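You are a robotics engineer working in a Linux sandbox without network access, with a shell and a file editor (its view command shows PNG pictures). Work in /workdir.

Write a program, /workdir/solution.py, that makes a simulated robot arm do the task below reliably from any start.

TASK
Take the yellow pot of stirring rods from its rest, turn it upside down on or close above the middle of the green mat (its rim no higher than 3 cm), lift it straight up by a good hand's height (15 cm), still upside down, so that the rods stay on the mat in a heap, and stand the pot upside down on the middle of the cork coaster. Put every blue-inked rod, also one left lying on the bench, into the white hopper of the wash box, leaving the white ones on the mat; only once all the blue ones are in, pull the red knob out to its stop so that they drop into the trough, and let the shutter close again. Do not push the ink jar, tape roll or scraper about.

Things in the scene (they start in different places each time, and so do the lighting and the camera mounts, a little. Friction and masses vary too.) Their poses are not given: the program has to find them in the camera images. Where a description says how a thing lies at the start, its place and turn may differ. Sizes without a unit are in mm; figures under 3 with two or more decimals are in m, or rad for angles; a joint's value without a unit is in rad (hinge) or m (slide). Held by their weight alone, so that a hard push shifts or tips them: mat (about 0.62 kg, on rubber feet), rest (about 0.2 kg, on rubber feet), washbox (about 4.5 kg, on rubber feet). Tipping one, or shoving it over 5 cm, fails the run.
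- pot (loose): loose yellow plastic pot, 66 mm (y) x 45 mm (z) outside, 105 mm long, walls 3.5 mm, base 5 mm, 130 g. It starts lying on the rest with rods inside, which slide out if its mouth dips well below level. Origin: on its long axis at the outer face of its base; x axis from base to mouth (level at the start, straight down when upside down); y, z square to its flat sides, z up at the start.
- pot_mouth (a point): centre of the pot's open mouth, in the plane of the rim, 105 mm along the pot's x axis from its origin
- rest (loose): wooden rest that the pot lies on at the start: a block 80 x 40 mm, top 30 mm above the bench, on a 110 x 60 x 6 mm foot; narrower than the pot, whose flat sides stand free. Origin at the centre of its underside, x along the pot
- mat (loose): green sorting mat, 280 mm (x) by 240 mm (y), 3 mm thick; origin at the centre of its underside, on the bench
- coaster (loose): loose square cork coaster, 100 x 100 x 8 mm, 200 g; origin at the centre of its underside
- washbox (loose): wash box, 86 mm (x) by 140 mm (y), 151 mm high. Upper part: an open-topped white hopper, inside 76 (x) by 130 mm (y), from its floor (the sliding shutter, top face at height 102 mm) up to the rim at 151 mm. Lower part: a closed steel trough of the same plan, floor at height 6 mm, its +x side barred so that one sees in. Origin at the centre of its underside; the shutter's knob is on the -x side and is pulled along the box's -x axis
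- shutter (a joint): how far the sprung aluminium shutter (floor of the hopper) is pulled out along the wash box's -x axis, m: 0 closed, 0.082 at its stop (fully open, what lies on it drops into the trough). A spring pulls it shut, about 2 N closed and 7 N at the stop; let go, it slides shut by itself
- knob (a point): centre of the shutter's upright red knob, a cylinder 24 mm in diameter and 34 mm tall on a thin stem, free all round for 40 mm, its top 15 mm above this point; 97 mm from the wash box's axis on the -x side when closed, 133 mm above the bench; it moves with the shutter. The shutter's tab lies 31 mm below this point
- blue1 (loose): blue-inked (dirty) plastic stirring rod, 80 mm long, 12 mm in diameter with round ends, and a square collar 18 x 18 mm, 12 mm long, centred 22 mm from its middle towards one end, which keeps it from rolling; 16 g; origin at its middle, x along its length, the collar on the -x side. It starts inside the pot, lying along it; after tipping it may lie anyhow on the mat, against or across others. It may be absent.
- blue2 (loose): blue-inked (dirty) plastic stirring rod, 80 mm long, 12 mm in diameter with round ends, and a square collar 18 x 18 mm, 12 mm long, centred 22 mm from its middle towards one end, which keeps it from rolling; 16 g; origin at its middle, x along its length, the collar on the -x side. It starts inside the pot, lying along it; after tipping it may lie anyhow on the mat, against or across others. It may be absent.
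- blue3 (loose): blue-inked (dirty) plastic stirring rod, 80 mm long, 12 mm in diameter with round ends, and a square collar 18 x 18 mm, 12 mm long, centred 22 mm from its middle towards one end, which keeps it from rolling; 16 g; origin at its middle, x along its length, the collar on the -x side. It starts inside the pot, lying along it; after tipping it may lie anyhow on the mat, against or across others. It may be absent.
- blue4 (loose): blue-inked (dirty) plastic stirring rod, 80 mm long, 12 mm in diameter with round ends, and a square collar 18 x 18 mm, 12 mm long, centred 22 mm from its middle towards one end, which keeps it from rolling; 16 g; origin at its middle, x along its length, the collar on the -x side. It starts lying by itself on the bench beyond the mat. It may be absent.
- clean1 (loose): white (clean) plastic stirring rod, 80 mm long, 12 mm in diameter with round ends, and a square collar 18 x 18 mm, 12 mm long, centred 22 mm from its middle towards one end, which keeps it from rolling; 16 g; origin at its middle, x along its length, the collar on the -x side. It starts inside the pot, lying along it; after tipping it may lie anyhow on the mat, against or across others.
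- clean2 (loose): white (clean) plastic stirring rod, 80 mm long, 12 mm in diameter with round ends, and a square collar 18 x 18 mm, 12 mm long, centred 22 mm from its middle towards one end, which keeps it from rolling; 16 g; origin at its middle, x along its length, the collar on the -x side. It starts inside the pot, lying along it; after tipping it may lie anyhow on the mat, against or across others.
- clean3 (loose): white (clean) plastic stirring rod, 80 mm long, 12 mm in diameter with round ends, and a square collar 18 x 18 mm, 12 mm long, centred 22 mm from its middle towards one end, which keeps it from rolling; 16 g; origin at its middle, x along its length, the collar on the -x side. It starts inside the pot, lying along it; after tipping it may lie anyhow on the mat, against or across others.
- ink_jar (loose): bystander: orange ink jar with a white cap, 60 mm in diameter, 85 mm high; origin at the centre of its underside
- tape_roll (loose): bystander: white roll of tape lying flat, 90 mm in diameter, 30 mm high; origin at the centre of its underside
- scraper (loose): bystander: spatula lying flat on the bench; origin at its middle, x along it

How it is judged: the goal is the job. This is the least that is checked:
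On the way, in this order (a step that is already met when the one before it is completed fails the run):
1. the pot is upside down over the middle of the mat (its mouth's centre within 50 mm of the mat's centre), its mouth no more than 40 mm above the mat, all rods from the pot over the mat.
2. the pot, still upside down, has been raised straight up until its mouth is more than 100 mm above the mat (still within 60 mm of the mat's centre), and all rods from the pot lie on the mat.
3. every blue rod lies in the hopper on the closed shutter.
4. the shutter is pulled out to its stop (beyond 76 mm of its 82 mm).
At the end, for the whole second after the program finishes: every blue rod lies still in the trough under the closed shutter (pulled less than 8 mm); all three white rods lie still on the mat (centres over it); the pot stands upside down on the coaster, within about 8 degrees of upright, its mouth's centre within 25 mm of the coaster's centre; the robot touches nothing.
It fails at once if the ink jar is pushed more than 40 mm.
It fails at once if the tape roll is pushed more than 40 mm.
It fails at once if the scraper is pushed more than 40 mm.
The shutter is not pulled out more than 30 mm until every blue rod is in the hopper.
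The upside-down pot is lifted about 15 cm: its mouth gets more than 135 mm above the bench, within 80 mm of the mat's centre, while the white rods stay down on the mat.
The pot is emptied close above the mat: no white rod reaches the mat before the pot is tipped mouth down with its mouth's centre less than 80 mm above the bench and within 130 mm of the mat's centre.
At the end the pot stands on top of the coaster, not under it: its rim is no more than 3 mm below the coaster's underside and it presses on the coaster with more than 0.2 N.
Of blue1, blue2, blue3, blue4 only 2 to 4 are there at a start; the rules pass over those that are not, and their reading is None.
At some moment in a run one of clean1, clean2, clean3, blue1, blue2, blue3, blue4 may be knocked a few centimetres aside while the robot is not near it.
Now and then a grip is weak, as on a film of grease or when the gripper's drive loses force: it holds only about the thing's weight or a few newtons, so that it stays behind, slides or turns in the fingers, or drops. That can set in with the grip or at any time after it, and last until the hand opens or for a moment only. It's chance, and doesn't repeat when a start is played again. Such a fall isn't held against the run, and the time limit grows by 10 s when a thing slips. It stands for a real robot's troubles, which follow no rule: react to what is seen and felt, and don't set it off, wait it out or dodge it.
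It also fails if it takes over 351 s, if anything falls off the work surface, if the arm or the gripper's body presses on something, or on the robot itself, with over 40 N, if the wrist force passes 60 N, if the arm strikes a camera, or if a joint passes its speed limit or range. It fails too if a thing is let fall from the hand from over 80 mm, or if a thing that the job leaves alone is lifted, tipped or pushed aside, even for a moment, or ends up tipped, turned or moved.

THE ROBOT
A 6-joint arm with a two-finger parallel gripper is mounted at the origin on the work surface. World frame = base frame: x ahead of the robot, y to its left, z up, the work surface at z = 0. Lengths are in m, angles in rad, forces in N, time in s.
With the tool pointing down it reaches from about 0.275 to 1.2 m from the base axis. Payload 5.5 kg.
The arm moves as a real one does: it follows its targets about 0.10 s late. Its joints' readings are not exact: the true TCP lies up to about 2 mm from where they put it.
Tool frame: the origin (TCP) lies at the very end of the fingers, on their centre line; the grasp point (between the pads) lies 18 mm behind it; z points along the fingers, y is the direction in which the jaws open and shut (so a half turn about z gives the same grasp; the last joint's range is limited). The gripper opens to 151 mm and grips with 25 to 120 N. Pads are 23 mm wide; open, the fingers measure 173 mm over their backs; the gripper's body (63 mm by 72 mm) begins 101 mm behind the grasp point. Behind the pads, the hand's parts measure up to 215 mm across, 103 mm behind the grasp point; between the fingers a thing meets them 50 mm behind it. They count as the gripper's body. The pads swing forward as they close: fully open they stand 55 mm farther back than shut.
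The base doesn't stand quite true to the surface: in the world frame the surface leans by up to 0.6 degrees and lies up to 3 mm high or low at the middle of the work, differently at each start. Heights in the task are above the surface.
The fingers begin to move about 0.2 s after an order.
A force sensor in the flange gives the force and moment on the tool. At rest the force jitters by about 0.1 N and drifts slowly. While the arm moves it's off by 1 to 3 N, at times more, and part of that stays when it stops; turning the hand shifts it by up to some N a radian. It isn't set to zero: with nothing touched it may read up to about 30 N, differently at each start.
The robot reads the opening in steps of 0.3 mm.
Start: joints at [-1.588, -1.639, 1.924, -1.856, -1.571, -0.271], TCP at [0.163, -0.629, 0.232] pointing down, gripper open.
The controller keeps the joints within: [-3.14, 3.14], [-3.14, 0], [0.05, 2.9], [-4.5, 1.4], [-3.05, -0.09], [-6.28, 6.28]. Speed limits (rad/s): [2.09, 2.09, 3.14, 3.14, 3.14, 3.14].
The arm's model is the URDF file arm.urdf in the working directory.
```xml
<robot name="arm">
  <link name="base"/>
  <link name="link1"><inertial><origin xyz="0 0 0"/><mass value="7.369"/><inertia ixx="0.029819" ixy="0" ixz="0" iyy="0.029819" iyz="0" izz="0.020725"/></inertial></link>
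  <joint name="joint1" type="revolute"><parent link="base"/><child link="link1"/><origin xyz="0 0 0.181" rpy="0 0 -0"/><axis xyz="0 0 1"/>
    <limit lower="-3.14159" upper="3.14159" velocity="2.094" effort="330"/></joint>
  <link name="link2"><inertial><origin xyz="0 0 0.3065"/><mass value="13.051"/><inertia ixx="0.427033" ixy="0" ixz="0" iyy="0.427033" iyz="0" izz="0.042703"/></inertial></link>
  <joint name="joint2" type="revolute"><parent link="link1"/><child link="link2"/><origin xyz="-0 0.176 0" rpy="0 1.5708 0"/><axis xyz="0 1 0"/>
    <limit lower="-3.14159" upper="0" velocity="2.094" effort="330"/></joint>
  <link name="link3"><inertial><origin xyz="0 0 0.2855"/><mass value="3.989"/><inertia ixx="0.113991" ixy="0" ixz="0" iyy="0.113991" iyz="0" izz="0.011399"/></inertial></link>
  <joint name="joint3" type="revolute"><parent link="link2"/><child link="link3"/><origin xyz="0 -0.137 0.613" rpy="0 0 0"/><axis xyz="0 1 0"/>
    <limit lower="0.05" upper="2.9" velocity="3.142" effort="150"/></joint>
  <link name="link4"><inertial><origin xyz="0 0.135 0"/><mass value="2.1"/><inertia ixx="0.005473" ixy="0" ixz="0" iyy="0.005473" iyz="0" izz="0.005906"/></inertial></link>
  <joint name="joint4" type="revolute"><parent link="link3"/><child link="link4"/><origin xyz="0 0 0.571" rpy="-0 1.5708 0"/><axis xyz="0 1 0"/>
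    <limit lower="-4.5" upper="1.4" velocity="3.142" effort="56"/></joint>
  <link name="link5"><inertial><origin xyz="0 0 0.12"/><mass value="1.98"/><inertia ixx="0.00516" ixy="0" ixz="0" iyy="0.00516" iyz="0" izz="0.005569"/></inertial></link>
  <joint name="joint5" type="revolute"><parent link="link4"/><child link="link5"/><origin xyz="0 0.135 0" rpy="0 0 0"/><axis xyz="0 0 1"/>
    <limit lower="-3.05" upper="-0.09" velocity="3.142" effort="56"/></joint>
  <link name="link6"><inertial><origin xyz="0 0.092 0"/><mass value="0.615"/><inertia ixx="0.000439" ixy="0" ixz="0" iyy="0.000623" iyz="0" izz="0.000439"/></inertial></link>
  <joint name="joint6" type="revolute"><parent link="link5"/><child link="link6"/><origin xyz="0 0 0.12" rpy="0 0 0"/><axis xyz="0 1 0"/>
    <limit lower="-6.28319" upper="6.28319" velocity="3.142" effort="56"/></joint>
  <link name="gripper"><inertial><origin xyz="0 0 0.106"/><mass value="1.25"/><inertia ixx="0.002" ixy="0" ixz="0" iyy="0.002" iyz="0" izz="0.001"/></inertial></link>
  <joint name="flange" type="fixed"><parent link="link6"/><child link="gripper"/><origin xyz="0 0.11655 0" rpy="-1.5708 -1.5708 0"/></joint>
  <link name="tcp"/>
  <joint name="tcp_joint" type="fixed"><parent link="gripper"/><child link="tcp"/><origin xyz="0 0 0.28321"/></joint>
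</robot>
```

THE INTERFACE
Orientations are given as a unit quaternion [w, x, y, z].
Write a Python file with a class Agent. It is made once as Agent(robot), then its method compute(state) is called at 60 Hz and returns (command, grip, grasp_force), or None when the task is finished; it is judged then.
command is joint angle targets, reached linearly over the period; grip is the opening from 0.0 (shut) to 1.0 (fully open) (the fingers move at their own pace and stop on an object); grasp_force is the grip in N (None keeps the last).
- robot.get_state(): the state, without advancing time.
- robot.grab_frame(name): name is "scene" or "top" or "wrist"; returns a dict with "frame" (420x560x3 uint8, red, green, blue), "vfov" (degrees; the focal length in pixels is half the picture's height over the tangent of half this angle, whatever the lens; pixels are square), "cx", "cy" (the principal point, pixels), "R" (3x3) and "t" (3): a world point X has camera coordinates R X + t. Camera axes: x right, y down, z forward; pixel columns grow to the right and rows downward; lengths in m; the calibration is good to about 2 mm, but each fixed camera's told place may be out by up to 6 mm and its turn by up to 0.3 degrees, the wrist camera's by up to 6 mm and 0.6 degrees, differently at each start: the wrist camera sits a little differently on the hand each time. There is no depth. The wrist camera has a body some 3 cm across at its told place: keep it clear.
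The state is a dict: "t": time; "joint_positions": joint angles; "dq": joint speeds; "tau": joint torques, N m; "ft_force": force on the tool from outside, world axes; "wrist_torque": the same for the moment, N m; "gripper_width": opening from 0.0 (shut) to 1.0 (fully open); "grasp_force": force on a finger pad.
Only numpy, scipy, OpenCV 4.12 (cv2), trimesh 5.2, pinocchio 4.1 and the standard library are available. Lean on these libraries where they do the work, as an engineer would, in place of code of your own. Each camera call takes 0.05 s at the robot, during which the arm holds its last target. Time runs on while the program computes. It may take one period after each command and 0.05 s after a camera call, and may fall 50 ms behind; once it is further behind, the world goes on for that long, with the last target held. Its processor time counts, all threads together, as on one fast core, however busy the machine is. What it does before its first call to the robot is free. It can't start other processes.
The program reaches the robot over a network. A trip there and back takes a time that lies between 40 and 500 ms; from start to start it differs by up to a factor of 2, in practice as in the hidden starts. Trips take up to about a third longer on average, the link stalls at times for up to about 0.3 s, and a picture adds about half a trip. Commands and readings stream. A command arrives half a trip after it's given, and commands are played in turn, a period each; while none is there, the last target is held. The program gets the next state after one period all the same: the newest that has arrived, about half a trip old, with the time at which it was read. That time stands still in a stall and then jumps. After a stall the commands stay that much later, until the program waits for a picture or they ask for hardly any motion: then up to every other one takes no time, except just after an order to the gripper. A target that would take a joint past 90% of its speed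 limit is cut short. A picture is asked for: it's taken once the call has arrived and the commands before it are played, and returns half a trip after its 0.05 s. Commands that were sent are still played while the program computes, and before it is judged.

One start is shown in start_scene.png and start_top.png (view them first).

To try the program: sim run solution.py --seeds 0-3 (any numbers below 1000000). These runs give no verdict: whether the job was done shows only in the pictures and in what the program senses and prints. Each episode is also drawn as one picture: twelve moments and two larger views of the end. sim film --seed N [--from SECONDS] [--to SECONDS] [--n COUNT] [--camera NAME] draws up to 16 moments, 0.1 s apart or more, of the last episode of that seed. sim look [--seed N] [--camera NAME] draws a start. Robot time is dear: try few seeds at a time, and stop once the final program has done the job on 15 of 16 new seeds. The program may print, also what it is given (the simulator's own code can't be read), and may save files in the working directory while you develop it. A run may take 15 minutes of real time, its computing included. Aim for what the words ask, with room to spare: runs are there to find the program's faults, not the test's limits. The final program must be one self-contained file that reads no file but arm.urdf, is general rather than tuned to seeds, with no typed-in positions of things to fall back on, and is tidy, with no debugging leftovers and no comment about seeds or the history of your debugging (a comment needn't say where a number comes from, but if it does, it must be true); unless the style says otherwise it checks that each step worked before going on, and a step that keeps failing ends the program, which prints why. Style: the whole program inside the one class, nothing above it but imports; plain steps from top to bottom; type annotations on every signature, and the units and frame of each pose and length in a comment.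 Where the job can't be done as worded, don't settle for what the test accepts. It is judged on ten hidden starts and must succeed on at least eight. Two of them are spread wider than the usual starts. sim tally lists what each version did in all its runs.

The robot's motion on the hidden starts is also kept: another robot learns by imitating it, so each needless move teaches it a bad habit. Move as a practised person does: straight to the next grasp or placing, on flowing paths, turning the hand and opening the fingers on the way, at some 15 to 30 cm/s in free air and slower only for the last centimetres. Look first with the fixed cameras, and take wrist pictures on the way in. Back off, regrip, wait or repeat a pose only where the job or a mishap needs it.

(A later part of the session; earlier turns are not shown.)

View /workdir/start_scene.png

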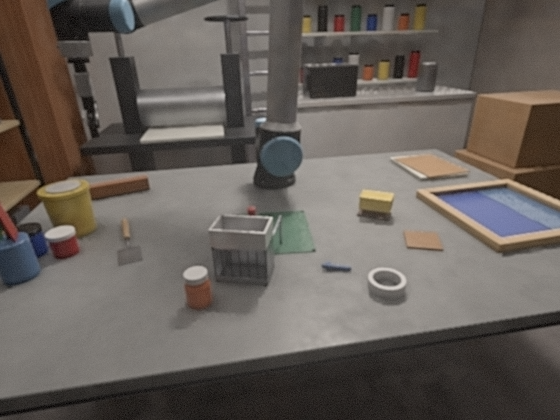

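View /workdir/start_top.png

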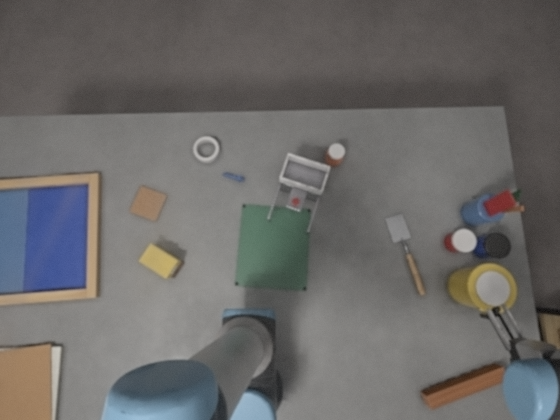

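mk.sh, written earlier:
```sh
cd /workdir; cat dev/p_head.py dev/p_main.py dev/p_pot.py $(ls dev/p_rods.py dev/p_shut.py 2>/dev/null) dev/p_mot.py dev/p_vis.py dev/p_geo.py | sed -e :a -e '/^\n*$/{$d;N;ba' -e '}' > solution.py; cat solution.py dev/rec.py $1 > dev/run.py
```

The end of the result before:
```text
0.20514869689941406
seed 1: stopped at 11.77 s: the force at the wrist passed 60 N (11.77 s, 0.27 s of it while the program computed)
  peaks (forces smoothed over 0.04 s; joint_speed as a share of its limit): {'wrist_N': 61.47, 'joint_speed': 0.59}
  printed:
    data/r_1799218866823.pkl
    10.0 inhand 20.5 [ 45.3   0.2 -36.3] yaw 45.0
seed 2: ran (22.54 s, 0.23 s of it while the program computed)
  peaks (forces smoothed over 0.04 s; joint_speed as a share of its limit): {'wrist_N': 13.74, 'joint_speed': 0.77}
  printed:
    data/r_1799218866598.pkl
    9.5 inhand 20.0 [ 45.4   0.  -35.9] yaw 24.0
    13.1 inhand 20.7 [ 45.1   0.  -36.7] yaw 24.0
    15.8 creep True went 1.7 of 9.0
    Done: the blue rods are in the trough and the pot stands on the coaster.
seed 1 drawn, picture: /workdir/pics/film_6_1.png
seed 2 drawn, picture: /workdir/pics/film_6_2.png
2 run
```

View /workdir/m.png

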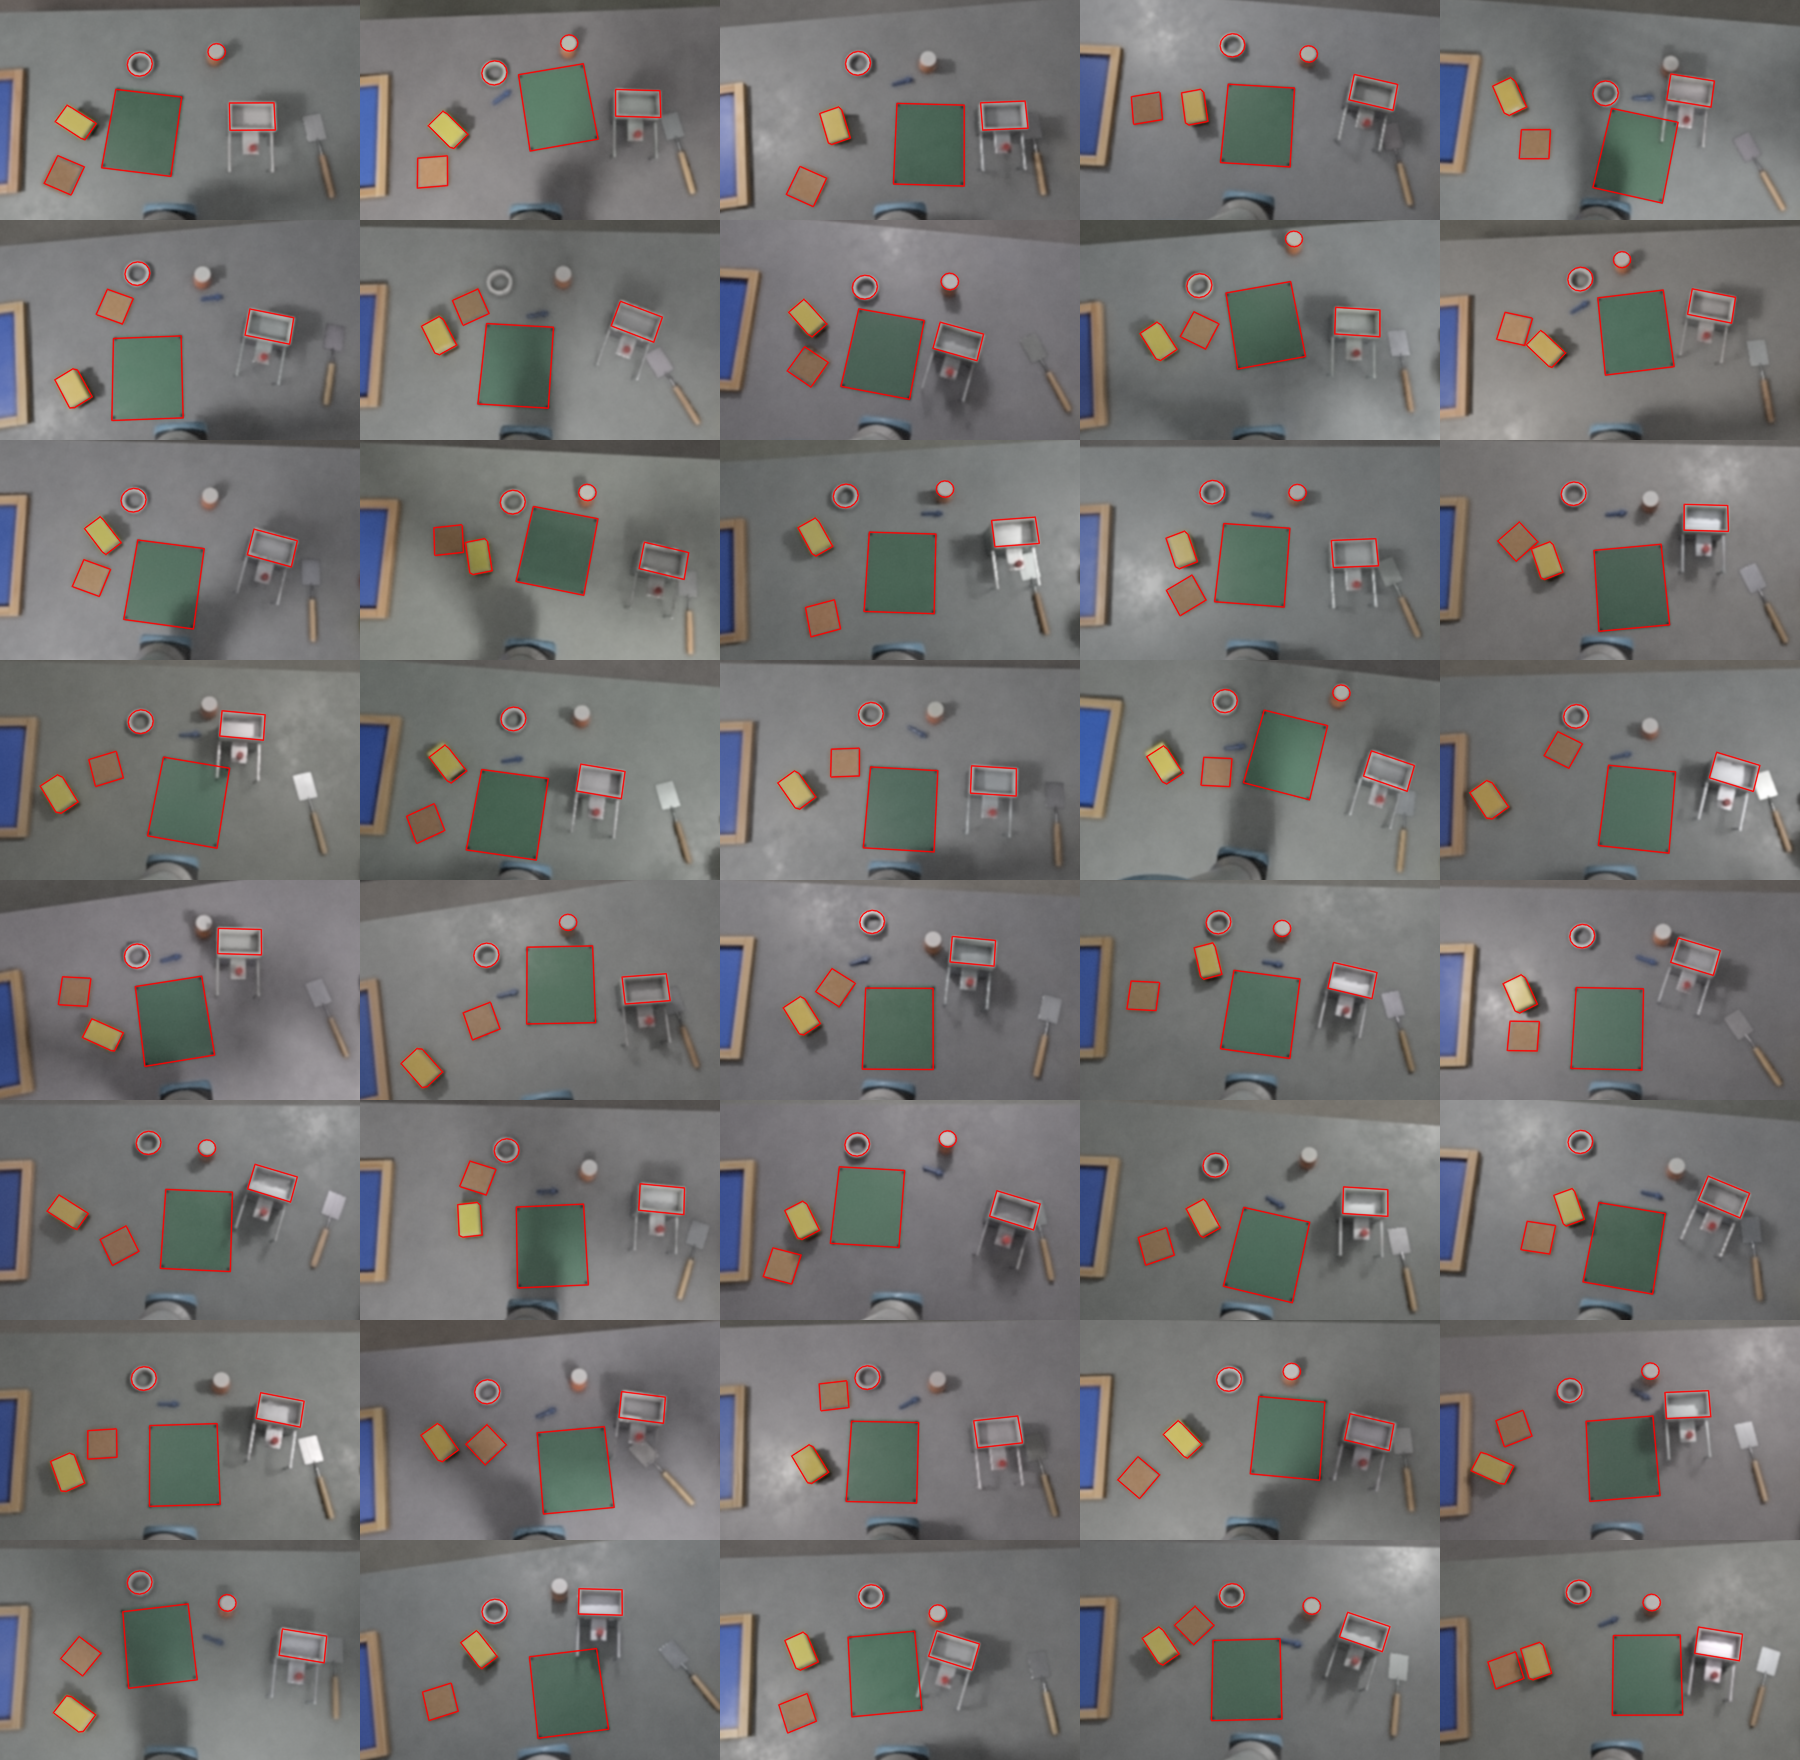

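```bash
cd /workdir; cat > dev/fl.py <<'E'
from k import *
import sys
S,F=load(sys.argv[1]); t0,t1=map(float,sys.argv[2:4]); k=int(sys.argv[4]) if len(sys.argv)>4 else 3
for st,q,g,p,n in S[::k]:
    t=st['t']; T=fk(st['joint_positions'])
    if t0<t<t1: print(f"{t:.2f}",(p[:3]*1e3).round(1),np.degrees(p[3:]).round(),'|',(T[:3,3]*1e3).round(1),np.degrees(np.arcsin(-T[2,0])).round(),st['ft_force'].round(1),round(st['gripper_width']*151,1),round(st['grasp_force'],1),n[-2:])
E
python dev/fl.py data/r_1799218866823.pkl 10.8 12 2; python dev/fl.py data/r_1799218866598.pkl 10.3 12 3; sim film --seed 1 --from 11.0 --to 11.8 --n 8 --camera scene; sim film --seed 1 --from 11.0 --to 11.8 --n 8 --camera top;  python - <<'E'
import sys; sys.path.insert(0,'dev')
from k import *
S,F=load('data/r_1799218866598.pkl'); sheet([f['frame'] for f in F][2:],3)
E
```

View /workdir/m.png

View /workdir/pics/film_6_1.png

```text
10.82 [ 520.1 -144.1   44.9] [45. -4.] | [ 514.7 -147.6   30.1] 14.0 [ -7.  -16.9 -12. ] 64.9 65.0 ['move', 'command']
10.85 [ 521.  -143.2   47.1] [45. -7.] | [ 514.9 -147.4   31. ] 12.0 [ -6.6 -16.5 -10.7] 64.9 65.0 ['move', 'command']
10.90 [ 522.  -142.2   49.1] [ 45. -10.] | [ 515.7 -146.8   34. ] 8.0 [ -4.7 -16.4  -9. ] 64.9 64.9 ['move', 'command']
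10.93 [ 523.  -141.1   51.1] [ 45. -13.] | [ 516.4 -146.4   36.3] 5.0 [ -4.  -16.1  -8.2] 64.9 64.9 ['move', 'command']
10.96 [ 524.1 -140.    53.1] [ 45. -15.] | [ 517.  -145.9   38.1] 3.0 [ -4.1 -15.9  -6.9] 64.9 64.9 ['move', 'command']
11.00 [ 525.3 -138.8   54.9] [ 45. -18.] | [ 518.  -145.1   41.1] -0.0 [ -3.8 -17.1  -7.9] 64.9 64.9 ['move', 'command']
11.03 [ 526.6 -137.6   56.7] [ 45. -21.] | [ 518.9 -144.2   43.4] -3.0 [ -4.4 -16.4  -7. ] 64.9 64.9 ['move', 'command']
11.07 [ 527.9 -136.2   58.4] [ 45. -24.] | [ 519.9 -143.3   45.6] -6.0 [ -4.8 -15.3  -6.8] 64.9 64.9 ['move', 'command']
11.09 [ 529.2 -134.9   60. ] [ 45. -27.] | [ 520.6 -142.6   47.2] -8.0 [ -4.3 -16.4  -6.9] 64.9 64.9 ['move', 'command']
11.13 [ 530.6 -133.5   61.7] [ 45. -30.] | [ 521.9 -141.4   49.9] -12.0 [ -3.2 -14.8  -7.3] 64.9 64.9 ['move', 'command']
11.17 [ 532.1 -132.    63.2] [ 45. -33.] | [ 523.1 -140.3   51.9] -14.0 [ -2.9 -15.1  -6.8] 64.9 64.9 ['move', 'command']
11.20 [ 533.6 -130.5   64.8] [ 45. -35.] | [ 524.2 -139.1   53.8] -17.0 [ -3.  -14.4  -5.9] 64.9 64.9 ['move', 'command']
11.23 [ 535.2 -128.9   66.2] [ 45. -38.] | [ 525.4 -137.9   55.6] -20.0 [ -2.3 -13.6  -5.4] 64.9 64.9 ['move', 'command']
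11.27 [ 536.8 -127.3   67.6] [ 45. -41.] | [ 526.8 -136.6   57.4] -23.0 [ -1.5 -14.1  -5.7] 64.9 65.0 ['move', 'command']
11.29 [ 538.4 -125.6   68.9] [ 45. -44.] | [ 527.8 -135.6   58.7] -25.0 [ -2.2 -13.5  -6. ] 64.9 65.0 ['move', 'command']
11.33 [ 540.  -124.    70.1] [ 45. -47.] | [ 529.5 -133.8   60.8] -29.0 [ -1.6 -12.   -5.2] 64.9 65.0 ['move', 'command']
11.37 [ 541.7 -122.3   71.1] [ 45. -50.] | [ 531.  -132.4   62.4] -32.0 [ -0.5 -12.7  -4.2] 64.9 65.0 ['move', 'command']
11.40 [ 543.4 -120.6   72. ] [ 45. -53.] | [ 532.5 -130.9   64. ] -34.0 [ -0.2 -13.3  -6.4] 64.9 65.0 ['move', 'command']
11.43 [ 545.1 -118.8   72.9] [ 45. -56.] | [ 533.6 -129.7   65.1] -37.0 [ -0.6 -12.8  -6.2] 64.9 65.0 ['move', 'command']
11.47 [ 546.9 -117.1   73.5] [ 45. -58.] | [ 535.6 -127.7   66.9] -40.0 [  0.6 -12.7  -5.6] 64.9 65.0 ['move', 'command']
11.50 [ 548.6 -115.4   74.1] [ 45. -61.] | [ 537.2 -126.1   68.3] -43.0 [ -0.3 -12.5  -5.2] 64.9 65.0 ['move', 'command']
11.53 [ 550.2 -113.8   74.5] [ 45. -64.] | [ 538.9 -124.4   69.5] -46.0 [ -0.1 -13.3  -3.5] 64.9 65.0 ['move', 'command']
11.57 [ 551.5 -112.4   74.9] [ 45. -66.] | [ 540.6 -122.8   70.6] -49.0 [  0.8 -11.8  -5.5] 64.9 65.1 ['move', 'command']
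11.60 [ 552.5 -111.4   75.1] [ 45. -68.] | [ 542.3 -121.    71.6] -52.0 [ -0.4 -11.1  -4.9] 64.9 65.1 ['move', 'command']
11.63 [ 553.2 -110.7   75.2] [ 45. -69.] | [ 544.1 -119.3   72.5] -55.0 [  0.1 -11.4  -4.9] 64.9 65.0 ['move', 'command']
11.67 [ 553.5 -110.4   75.2] [ 45. -69.] | [ 545.8 -117.6   73.2] -57.0 [ -1.6 -13.4   7.1] 64.9 65.3 ['move', 'command']
11.70 [ 553.6 -110.3   75.3] [ 45. -69.] | [ 547.6 -116.3   74.4] -60.0 [ -4.2 -14.8  35. ] 64.9 66.1 ['move', 'command']
10.33 [ 356.7 -151.8   38.5] [24.  6.] | [ 354.  -152.5   32.2] 18.0 [ -5.2  -8.3 -28.2] 64.9 64.9 ['move', 'command']
10.38 [ 357.8 -151.3   41.5] [24.  2.] | [ 353.7 -152.1   30.5] 16.0 [ -6.   -7.6 -27. ] 64.9 64.9 ['move', 'command']
10.43 [ 359.2 -150.7   44.6] [24. -2.] | [ 353.7 -151.8   31.3] 14.0 [ -5.3  -7.9 -25.6] 64.9 64.9 ['move', 'command']
10.48 [ 360.8 -150.    47.8] [24. -6.] | [ 354.1 -151.6   33.6] 11.0 [ -5.1  -7.6 -25.4] 64.9 64.9 ['move', 'command']
10.53 [ 362.6 -149.1   50.9] [ 24. -10.] | [ 354.8 -151.3   36.4] 7.0 [ -4.1  -6.9 -25.3] 64.9 64.9 ['move', 'command']
10.58 [ 364.7 -148.2   53.8] [ 24. -15.] | [ 355.8 -150.9   39.5] 4.0 [ -3.6  -7.6 -24.6] 64.9 64.8 ['move', 'command']
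10.63 [ 367.  -147.2   56.6] [ 24. -19.] | [ 357.1 -150.4   42.6] -0.0 [ -4.   -7.4 -25.7] 64.9 64.8 ['move', 'command']
10.68 [ 369.5 -146.1   59.3] [ 24. -23.] | [ 358.6 -149.8   45.8] -4.0 [ -3.7  -6.8 -24.5] 64.9 64.8 ['move', 'command']
10.72 [ 372.1 -144.9   61.8] [ 24. -28.] | [ 360.1 -149.2   48.5] -7.0 [ -3.8  -6.3 -23.7] 64.9 64.8 ['move', 'command']
10.78 [ 374.9 -143.7   64.2] [ 24. -32.] | [ 362.2 -148.4   51.6] -12.0 [ -3.   -7.  -23.4] 64.9 64.8 ['move', 'command']
10.83 [ 377.9 -142.4   66.5] [ 24. -36.] | [ 364.9 -147.4   55. ] -17.0 [ -3.6  -8.1 -22.1] 64.9 64.8 ['move', 'command']
10.88 [ 380.9 -141.    68.7] [ 24. -41.] | [ 367.4 -146.4   57.8] -21.0 [ -3.9  -7.7 -21.7] 64.9 64.9 ['move', 'command']
10.93 [ 384.1 -139.6   70.7] [ 24. -45.] | [ 370.  -145.3   60.4] -25.0 [ -2.9  -7.1 -21.8] 64.9 65.0 ['move', 'command']
10.98 [ 387.3 -138.1   72.4] [ 24. -49.] | [ 372.8 -144.1   62.9] -30.0 [ -2.1  -6.2 -22.4] 64.9 65.0 ['move', 'command']
11.03 [ 390.7 -136.7   73.8] [ 24. -53.] | [ 375.8 -142.9   65.3] -34.0 [ -2.6  -6.5 -22.1] 64.9 65.0 ['move', 'command']
11.07 [ 394.  -135.2   74.9] [ 24. -58.] | [ 378.3 -141.8   67.1] -37.0 [ -2.   -6.6 -21.1] 64.9 65.0 ['move', 'command']
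11.13 [ 397.4 -133.7   75.8] [ 24. -62.] | [ 382.1 -140.2   69.6] -42.0 [ -2.6  -6.  -22.3] 64.9 65.0 ['move', 'command']
11.18 [ 400.4 -132.4   76.4] [ 24. -66.] | [ 384.7 -139.1   71.1] -46.0 [ -2.2  -6.  -22.2] 64.9 65.0 ['move', 'command']
11.23 [ 402.5 -131.4   76.8] [ 24. -68.] | [ 388.6 -137.4   73. ] -51.0 [ -1.9  -6.6 -22.1] 64.9 65.0 ['move', 'command']
11.28 [ 403.5 -131.    76.9] [ 24. -70.] | [ 392.  -135.9   74.3] -55.0 [ -2.7  -5.6 -21.7] 64.9 65.0 ['move', 'command']
11.33 [ 403.8 -130.8   76.9] [ 24. -70.] | [ 395.4 -134.4   75.3] -60.0 [ -2.1  -6.4 -23.8] 64.9 65.0 ['move', 'command']
11.38 [ 403.8 -130.8   76.9] [ 24. -70.] | [ 398.  -133.3   75.8] -63.0 [ -0.1  -7.1 -24.3] 64.9 65.0 ['move', 'command']
11.43 [ 403.8 -130.8   76.9] [ 24. -70.] | [ 400.9 -131.9   76. ] -66.0 [  0.8  -4.7 -25.3] 64.9 65.0 ['turn_pot_over', 'wait']
11.47 [ 403.8 -130.8   76.9] [ 24. -70.] | [ 402.2 -131.3   75.9] -68.0 [ -0.1  -5.6 -25.6] 64.9 65.1 ['turn_pot_over', 'wait']
11.53 [ 403.8 -130.8   76.9] [ 24. -70.] | [ 403.3 -130.9   75.9] -69.0 [ -0.7  -6.  -25. ] 64.9 65.1 ['turn_pot_over', 'wait']
11.58 [ 403.8 -130.8   76.9] [ 24. -70.] | [ 403.6 -130.8   76.1] -70.0 [ -1.1  -6.3 -24.3] 64.9 65.1 ['turn_pot_over', 'wait']
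11.63 [ 403.8 -130.8   76.9] [ 24. -70.] | [ 403.8 -130.7   76.4] -70.0 [ -1.8  -6.1 -23.4] 64.9 65.1 ['turn_pot_over', 'wait']
11.67 [ 403.8 -130.8   76.9] [ 24. -70.] | [ 403.8 -130.8   76.5] -70.0 [ -1.7  -6.3 -23.2] 64.9 65.1 ['turn_pot_over', 'wait']
11.73 [ 403.8 -130.8   77. ] [ 24. -70.] | [ 403.8 -130.8   76.7] -70.0 [ -1.6  -6.4 -23.1] 64.9 65.1 ['move', 'command']
11.78 [ 403.8 -130.8   77.3] [ 24. -70.] | [ 403.8 -130.8   76.8] -70.0 [ -1.6  -6.3 -22.9] 64.9 65.1 ['move', 'command']
11.83 [ 403.8 -130.8   78.7] [ 24. -70.] | [ 403.8 -130.8   76.9] -70.0 [ -1.6  -6.5 -22.9] 64.9 65.1 ['move', 'command']
11.88 [ 403.8 -130.8   81.8] [ 24. -70.] | [ 403.8 -130.8   76.9] -70.0 [ -1.6  -6.4 -23.1] 64.9 65.1 ['move', 'command']
11.93 [ 403.8 -130.8   87. ] [ 24. -70.] | [ 403.8 -130.8   76.9] -70.0 [ -1.4  -6.2 -23.1] 64.9 65.1 ['move', 'command']
11.99 [ 403.8 -130.8   94.1] [ 24. -70.] | [ 403.8 -130.8   77.3] -70.0 [ -1.7  -6.4 -23.3] 64.9 65.1 ['move', 'command']
picture: /workdir/pics/part_5_1.png
picture: /workdir/pics/part_6_1.png
```

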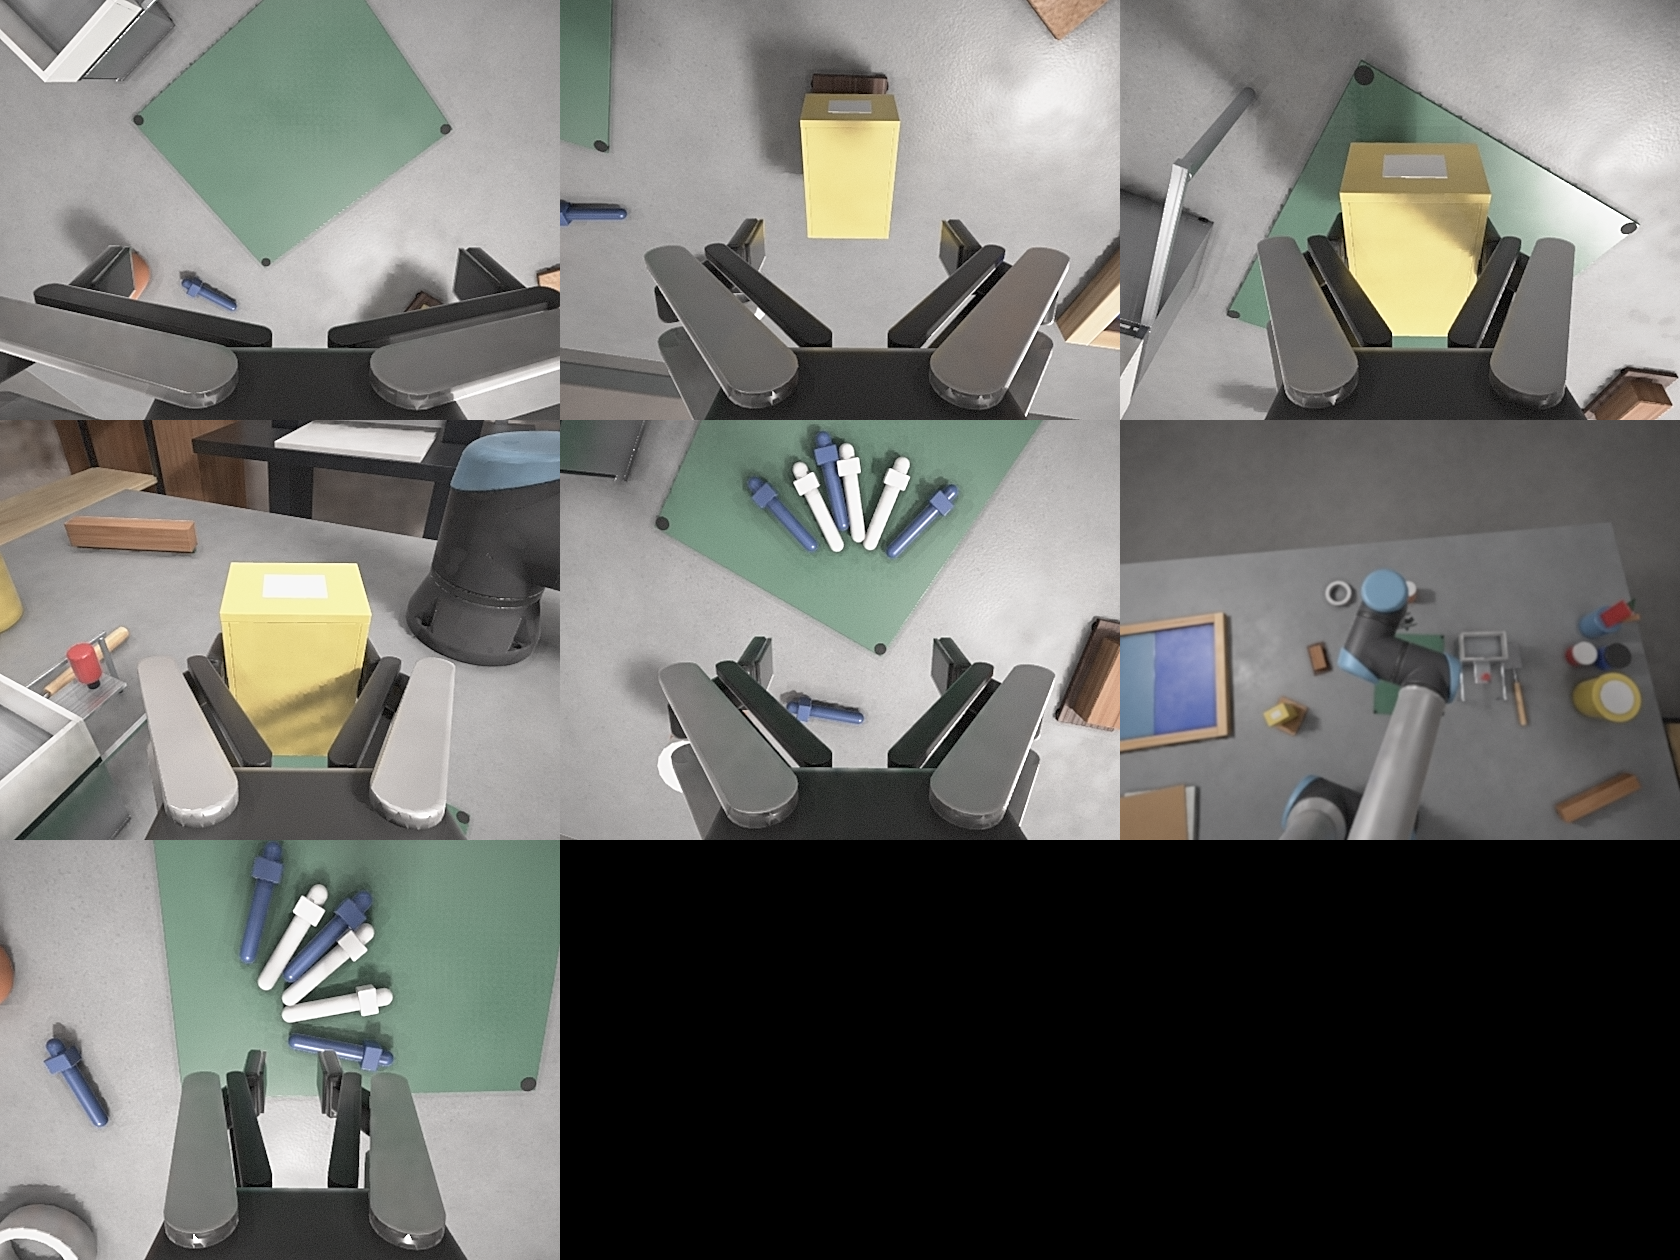

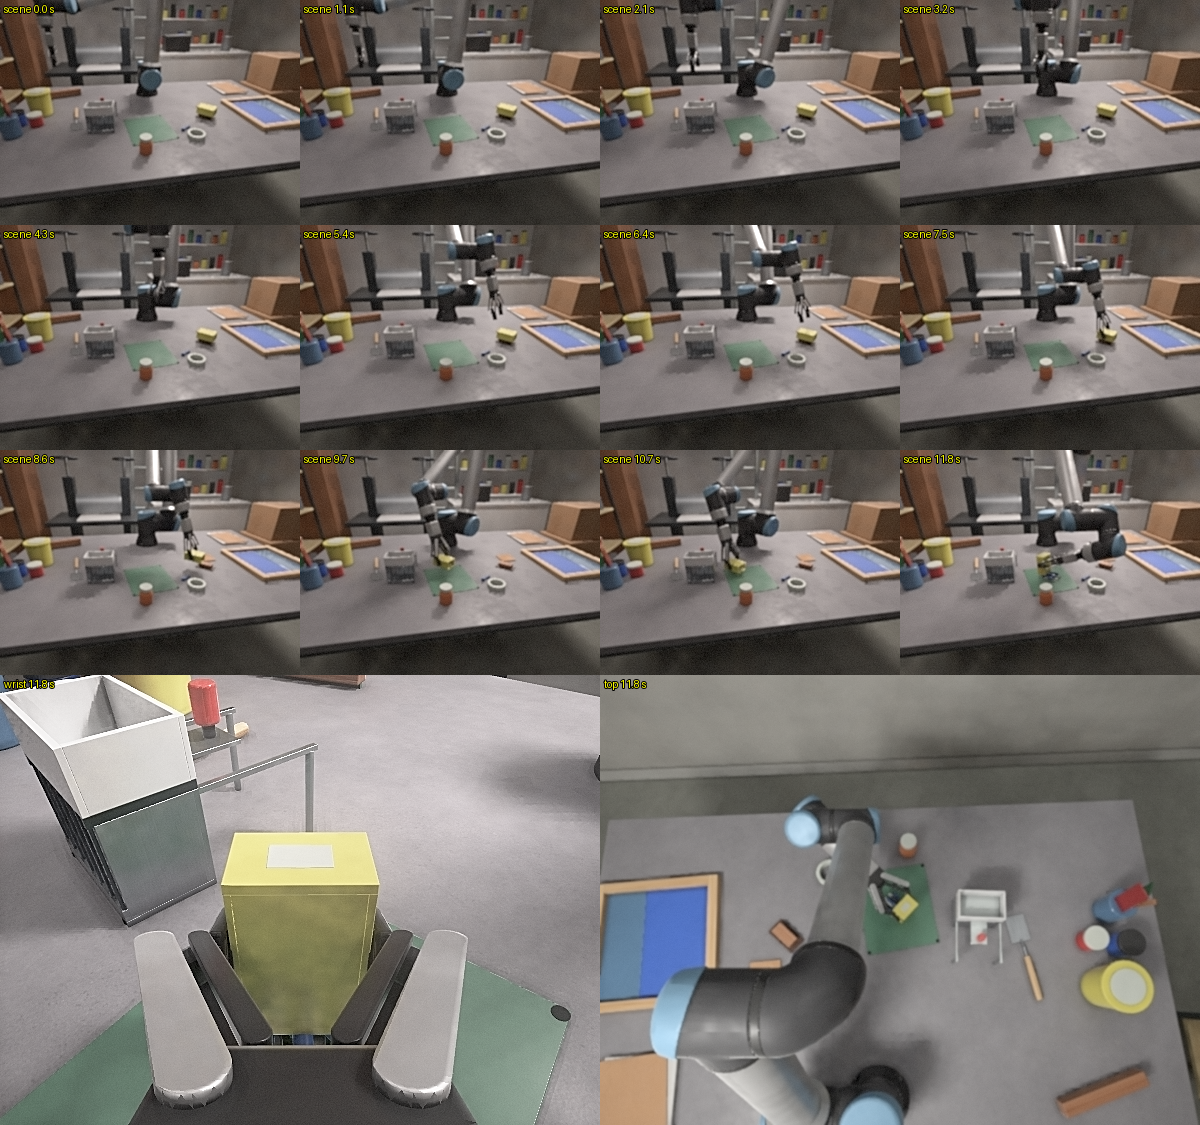

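```bash
cd /workdir; python - <<'E'
s=open('dev/p_mot.py').read()
a=s.index("    def creep("); b=s.index("    def close_fingers")
s=s[:a]+'''    def creep(self, goal: np.ndarray, seconds: float, against: np.ndarray, limit: float) -> Step:
        """Go slowly to a hand pose, feeling for a force along the unit vector `against`.

        If that rises by `limit` (N), return to just before where it began and give True.
        """
        path = np.linspace(self.pose, goal, int(seconds * self.RATE) + 2)
        sent, forces = [self.joints], []
        for pose in path[1:]:
            yield from self.command(pose)
            sent.append(self.joints)
            forces.append(self.state["ft_force"] @ against)
            if forces[-1] - np.median(forces[-20:]) > limit:
                reached = np.abs(sent - self.state["joint_positions"]).sum(1).argmin()
                yield from self.command(path[0] + (reached - 5) * (path[1] - path[0]))
                return True
        return False

'''+s[b:]
open('dev/p_mot.py','w').write(s)
s=open('dev/p_pot.py').read()
a=s.index("    def pouring_poses"); b=s.index("    def best_yaw")
s=s[:a]+'''    def pouring_pose(self, yaw: float, dip: float) -> np.ndarray:
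        """The hand pose with the pot's lower lip just above the mat and its mouth dipped by `dip`.

        The lip starts short of the mat's middle, as the rods slide out ahead of it.
        """
        lip = np.array([self.pot_box[1, 0], 0.0, self.pot_box[0, 2]])
        middle = self.apply(self.places["mat"], self.MAT[1] * self.UP)
        short = np.interp(np.degrees(dip), *self.BACK)
        return self.pot_pose(lip, middle - short * self.heading(yaw) + self.RIM_HEIGHT * self.UP, yaw, dip)

    def pouring_poses(self, yaw: float, last: float = np.pi / 2) -> list[np.ndarray]:
        """Hand poses that turn the pot from level until its mouth has dipped by `last`."""
        return [self.pouring_pose(yaw, dip) for dip in np.linspace(0, last, 13)]

'''+s[b:]
a=s.index("        poses = self.pouring_poses(yaw)\n        yield from self.move([(pose, 0.15)"); b=s.index("        yield from self.move([(self.shifted(self.pose, 0.15)")
s=s[:a]+'''        depth = 2 * self.pot_box[1, 2]
        clear = np.arccos((self.HEAP_HEIGHT - self.RIM_HEIGHT) / depth)
        yield from self.move([(pose, 0.15) for pose in self.pouring_poses(yaw, clear)], 0.3)
        down = self.pouring_pose(yaw, np.pi / 2)
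        touched = yield from self.creep(down, 1.0, self.UP, 5.0)
        for aside in (0.018, -0.018, 0.0):
            if not touched:
                break
            over = self.shifted(down, min(depth * np.sin(self.pose[4] - down[4]) + self.pose[2] - self.pouring_pose(yaw, np.pi / 2 + down[4] - self.pose[4])[2], 0.011))
            shift = np.r_[aside * self.heading(yaw + np.pi / 2), 0, 0]
            yield from self.move([(np.r_[self.pose[:2] + 0 * down[:2], over[2], self.pose[3:]], 0.05), (over + shift, 0.06)], 0.2)
            touched = yield from self.creep(down + shift, 0.8, self.UP, 5.0)
'''+s[b:]
s=s.replace("yield from self.creep(self.shifted(down, -0.005), 0.01, 2.5)","yield from self.creep(self.shifted(down, -0.005), 0.9, self.UP, 2.5)").replace("close_fingers(60.0)","close_fingers(40.0)")
open('dev/p_pot.py','w').write(s)
s=open('dev/p_head.py').read()
s=s.replace("""    BACK = ([0, 90], [0.05, 0.05])
    HIGH = ([0, 50, 90], [0.02, 0.02, 0.025])
""","""    BACK = ([0, 45, 75], [0.035, 0.035, 0.05])
    RIM_HEIGHT = 0.026  # m above the mat while the pot is turned over
    HEAP_HEIGHT = 0.039  # m, a little more than two collars on top of each other
""")
open('dev/p_head.py','w').write(s)
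s=open('dev/rec.py').read()
s=s.replace("s.say('creep',r,'went',(np.linalg.norm((s.pose-p)[:3])*1e3).round(1),'of',(np.linalg.norm((goal-p)[:3])*1e3).round(1))","s.say('creep',r,'left',((goal-s.pose)*[1e3,1e3,1e3,57.3,57.3]).round(1))")
open('dev/rec.py','w').write(s)
s=open('dev/x_heap.py').read()
s=s.replace("c=m+.06*s.heading(yaw)","c=m+.03*s.heading(yaw)").replace("c+.06*s.heading(yaw)+[0,0,.14]","c+.03*s.heading(yaw)+[0,0,.14]")
open('dev/x_heap.py','w').write(s)
E
cat > dev/show.py <<'E'
from k import *
import sys
ims=[]
for fn in sys.argv[2:]:
    S,F=load(fn); ims+=[f['frame'] for f in F if f['name']=='wrist' and sys.argv[1] in f['tag']]
sheet(ims,4 if len(ims)>9 else 3 if len(ims)%2 else 2)
E
sh dev/mk.sh dev/x_heap.py; mkdir -p data/old; mv data/r_* data/old; sim run dev/run.py --seeds 0-1; sim run dev/run.py --seeds 3-4; python dev/show.py hopper data/r_*
```

View /workdir/m.png

```text
seed 0: ran (21.77 s, 0.31 s of it while the program computed)
  peaks (forces smoothed over 0.04 s; joint_speed as a share of its limit): {'wrist_N': 13.98, 'joint_speed': 0.71}
  printed:
    data/r_1799219067902.pkl
    9.3 inhand 19.5 [ 45.1  -0.  -34.6] yaw 47.0
    11.9 creep False left [0. 0. 0. 0. 0.]
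    13.3 inhand 20.6 [ 44.8   0.2 -36.8] yaw 47.0
    15.9 creep True left [ 0.   0.  -7.5  0.   0. ]
    Done: the blue rods are in the trough and the pot stands on the coaster.
seed 1: ran (24.8 s, 0.28 s of it while the program computed)
  peaks (forces smoothed over 0.04 s; joint_speed as a share of its limit): {'wrist_N': 15.71, 'joint_speed': 0.58}
  printed:
    data/r_1799219067902.pkl
    10.0 inhand 20.4 [ 45.5   0.3 -36.4] yaw 45.0
    12.1 creep True left [  6.8   6.8   0.6  -0.  -11.8]
    13.7 creep False left [0. 0. 0. 0. 0.]
    15.0 inhand 20.7 [ 45.1   0.  -36.7] yaw 45.0
    18.0 creep True left [ 0.   0.  -9.3  0.  -0. ]
    Done: the blue rods are in the trough and the pot stands on the coaster.
seed 0 drawn, picture: /workdir/pics/film_8_0.png
seed 1 drawn, picture: /workdir/pics/film_8_1.png
2 run
seed 3: ran (24.49 s, 0.26 s of it while the program computed)
  peaks (forces smoothed over 0.04 s; joint_speed as a share of its limit): {'wrist_N': 25.6, 'joint_speed': 0.72}
  printed:
    data/r_1799219146994.pkl
    9.2 inhand 19.5 [ 45.5  -0.1 -35.6] yaw 26.0
    11.7 creep True left [ 5.3  2.6  0.4 -0.  -7.2]
    13.1 creep False left [0. 0. 0. 0. 0.]
    14.5 inhand 21.1 [ 45.    0.  -38.9] yaw 26.0
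    17.9 creep False left [0. 0. 0. 0. 0.]
    Done: the blue rods are in the trough and the pot stands on the coaster.
seed 4: ran (23.69 s, 0.24 s of it while the program computed)
  peaks (forces smoothed over 0.04 s; joint_speed as a share of its limit): {'wrist_N': 16.97, 'joint_speed': 0.77}
  printed:
    data/r_1799219147134.pkl
    10.5 inhand 20.3 [ 45.2   0.2 -37.2] yaw 42.0
    13.1 creep False left [0. 0. 0. 0. 0.]
    14.4 inhand 20.7 [ 45.    0.1 -36.6] yaw 42.0
    17.8 creep True left [-0.   0.  -2.6  0.   0. ]
    Done: the blue rods are in the trough and the pot stands on the coaster.
seed 3 drawn, picture: /workdir/pics/film_10_3.png
seed 4 drawn, picture: /workdir/pics/film_10_4.png
2 run
```

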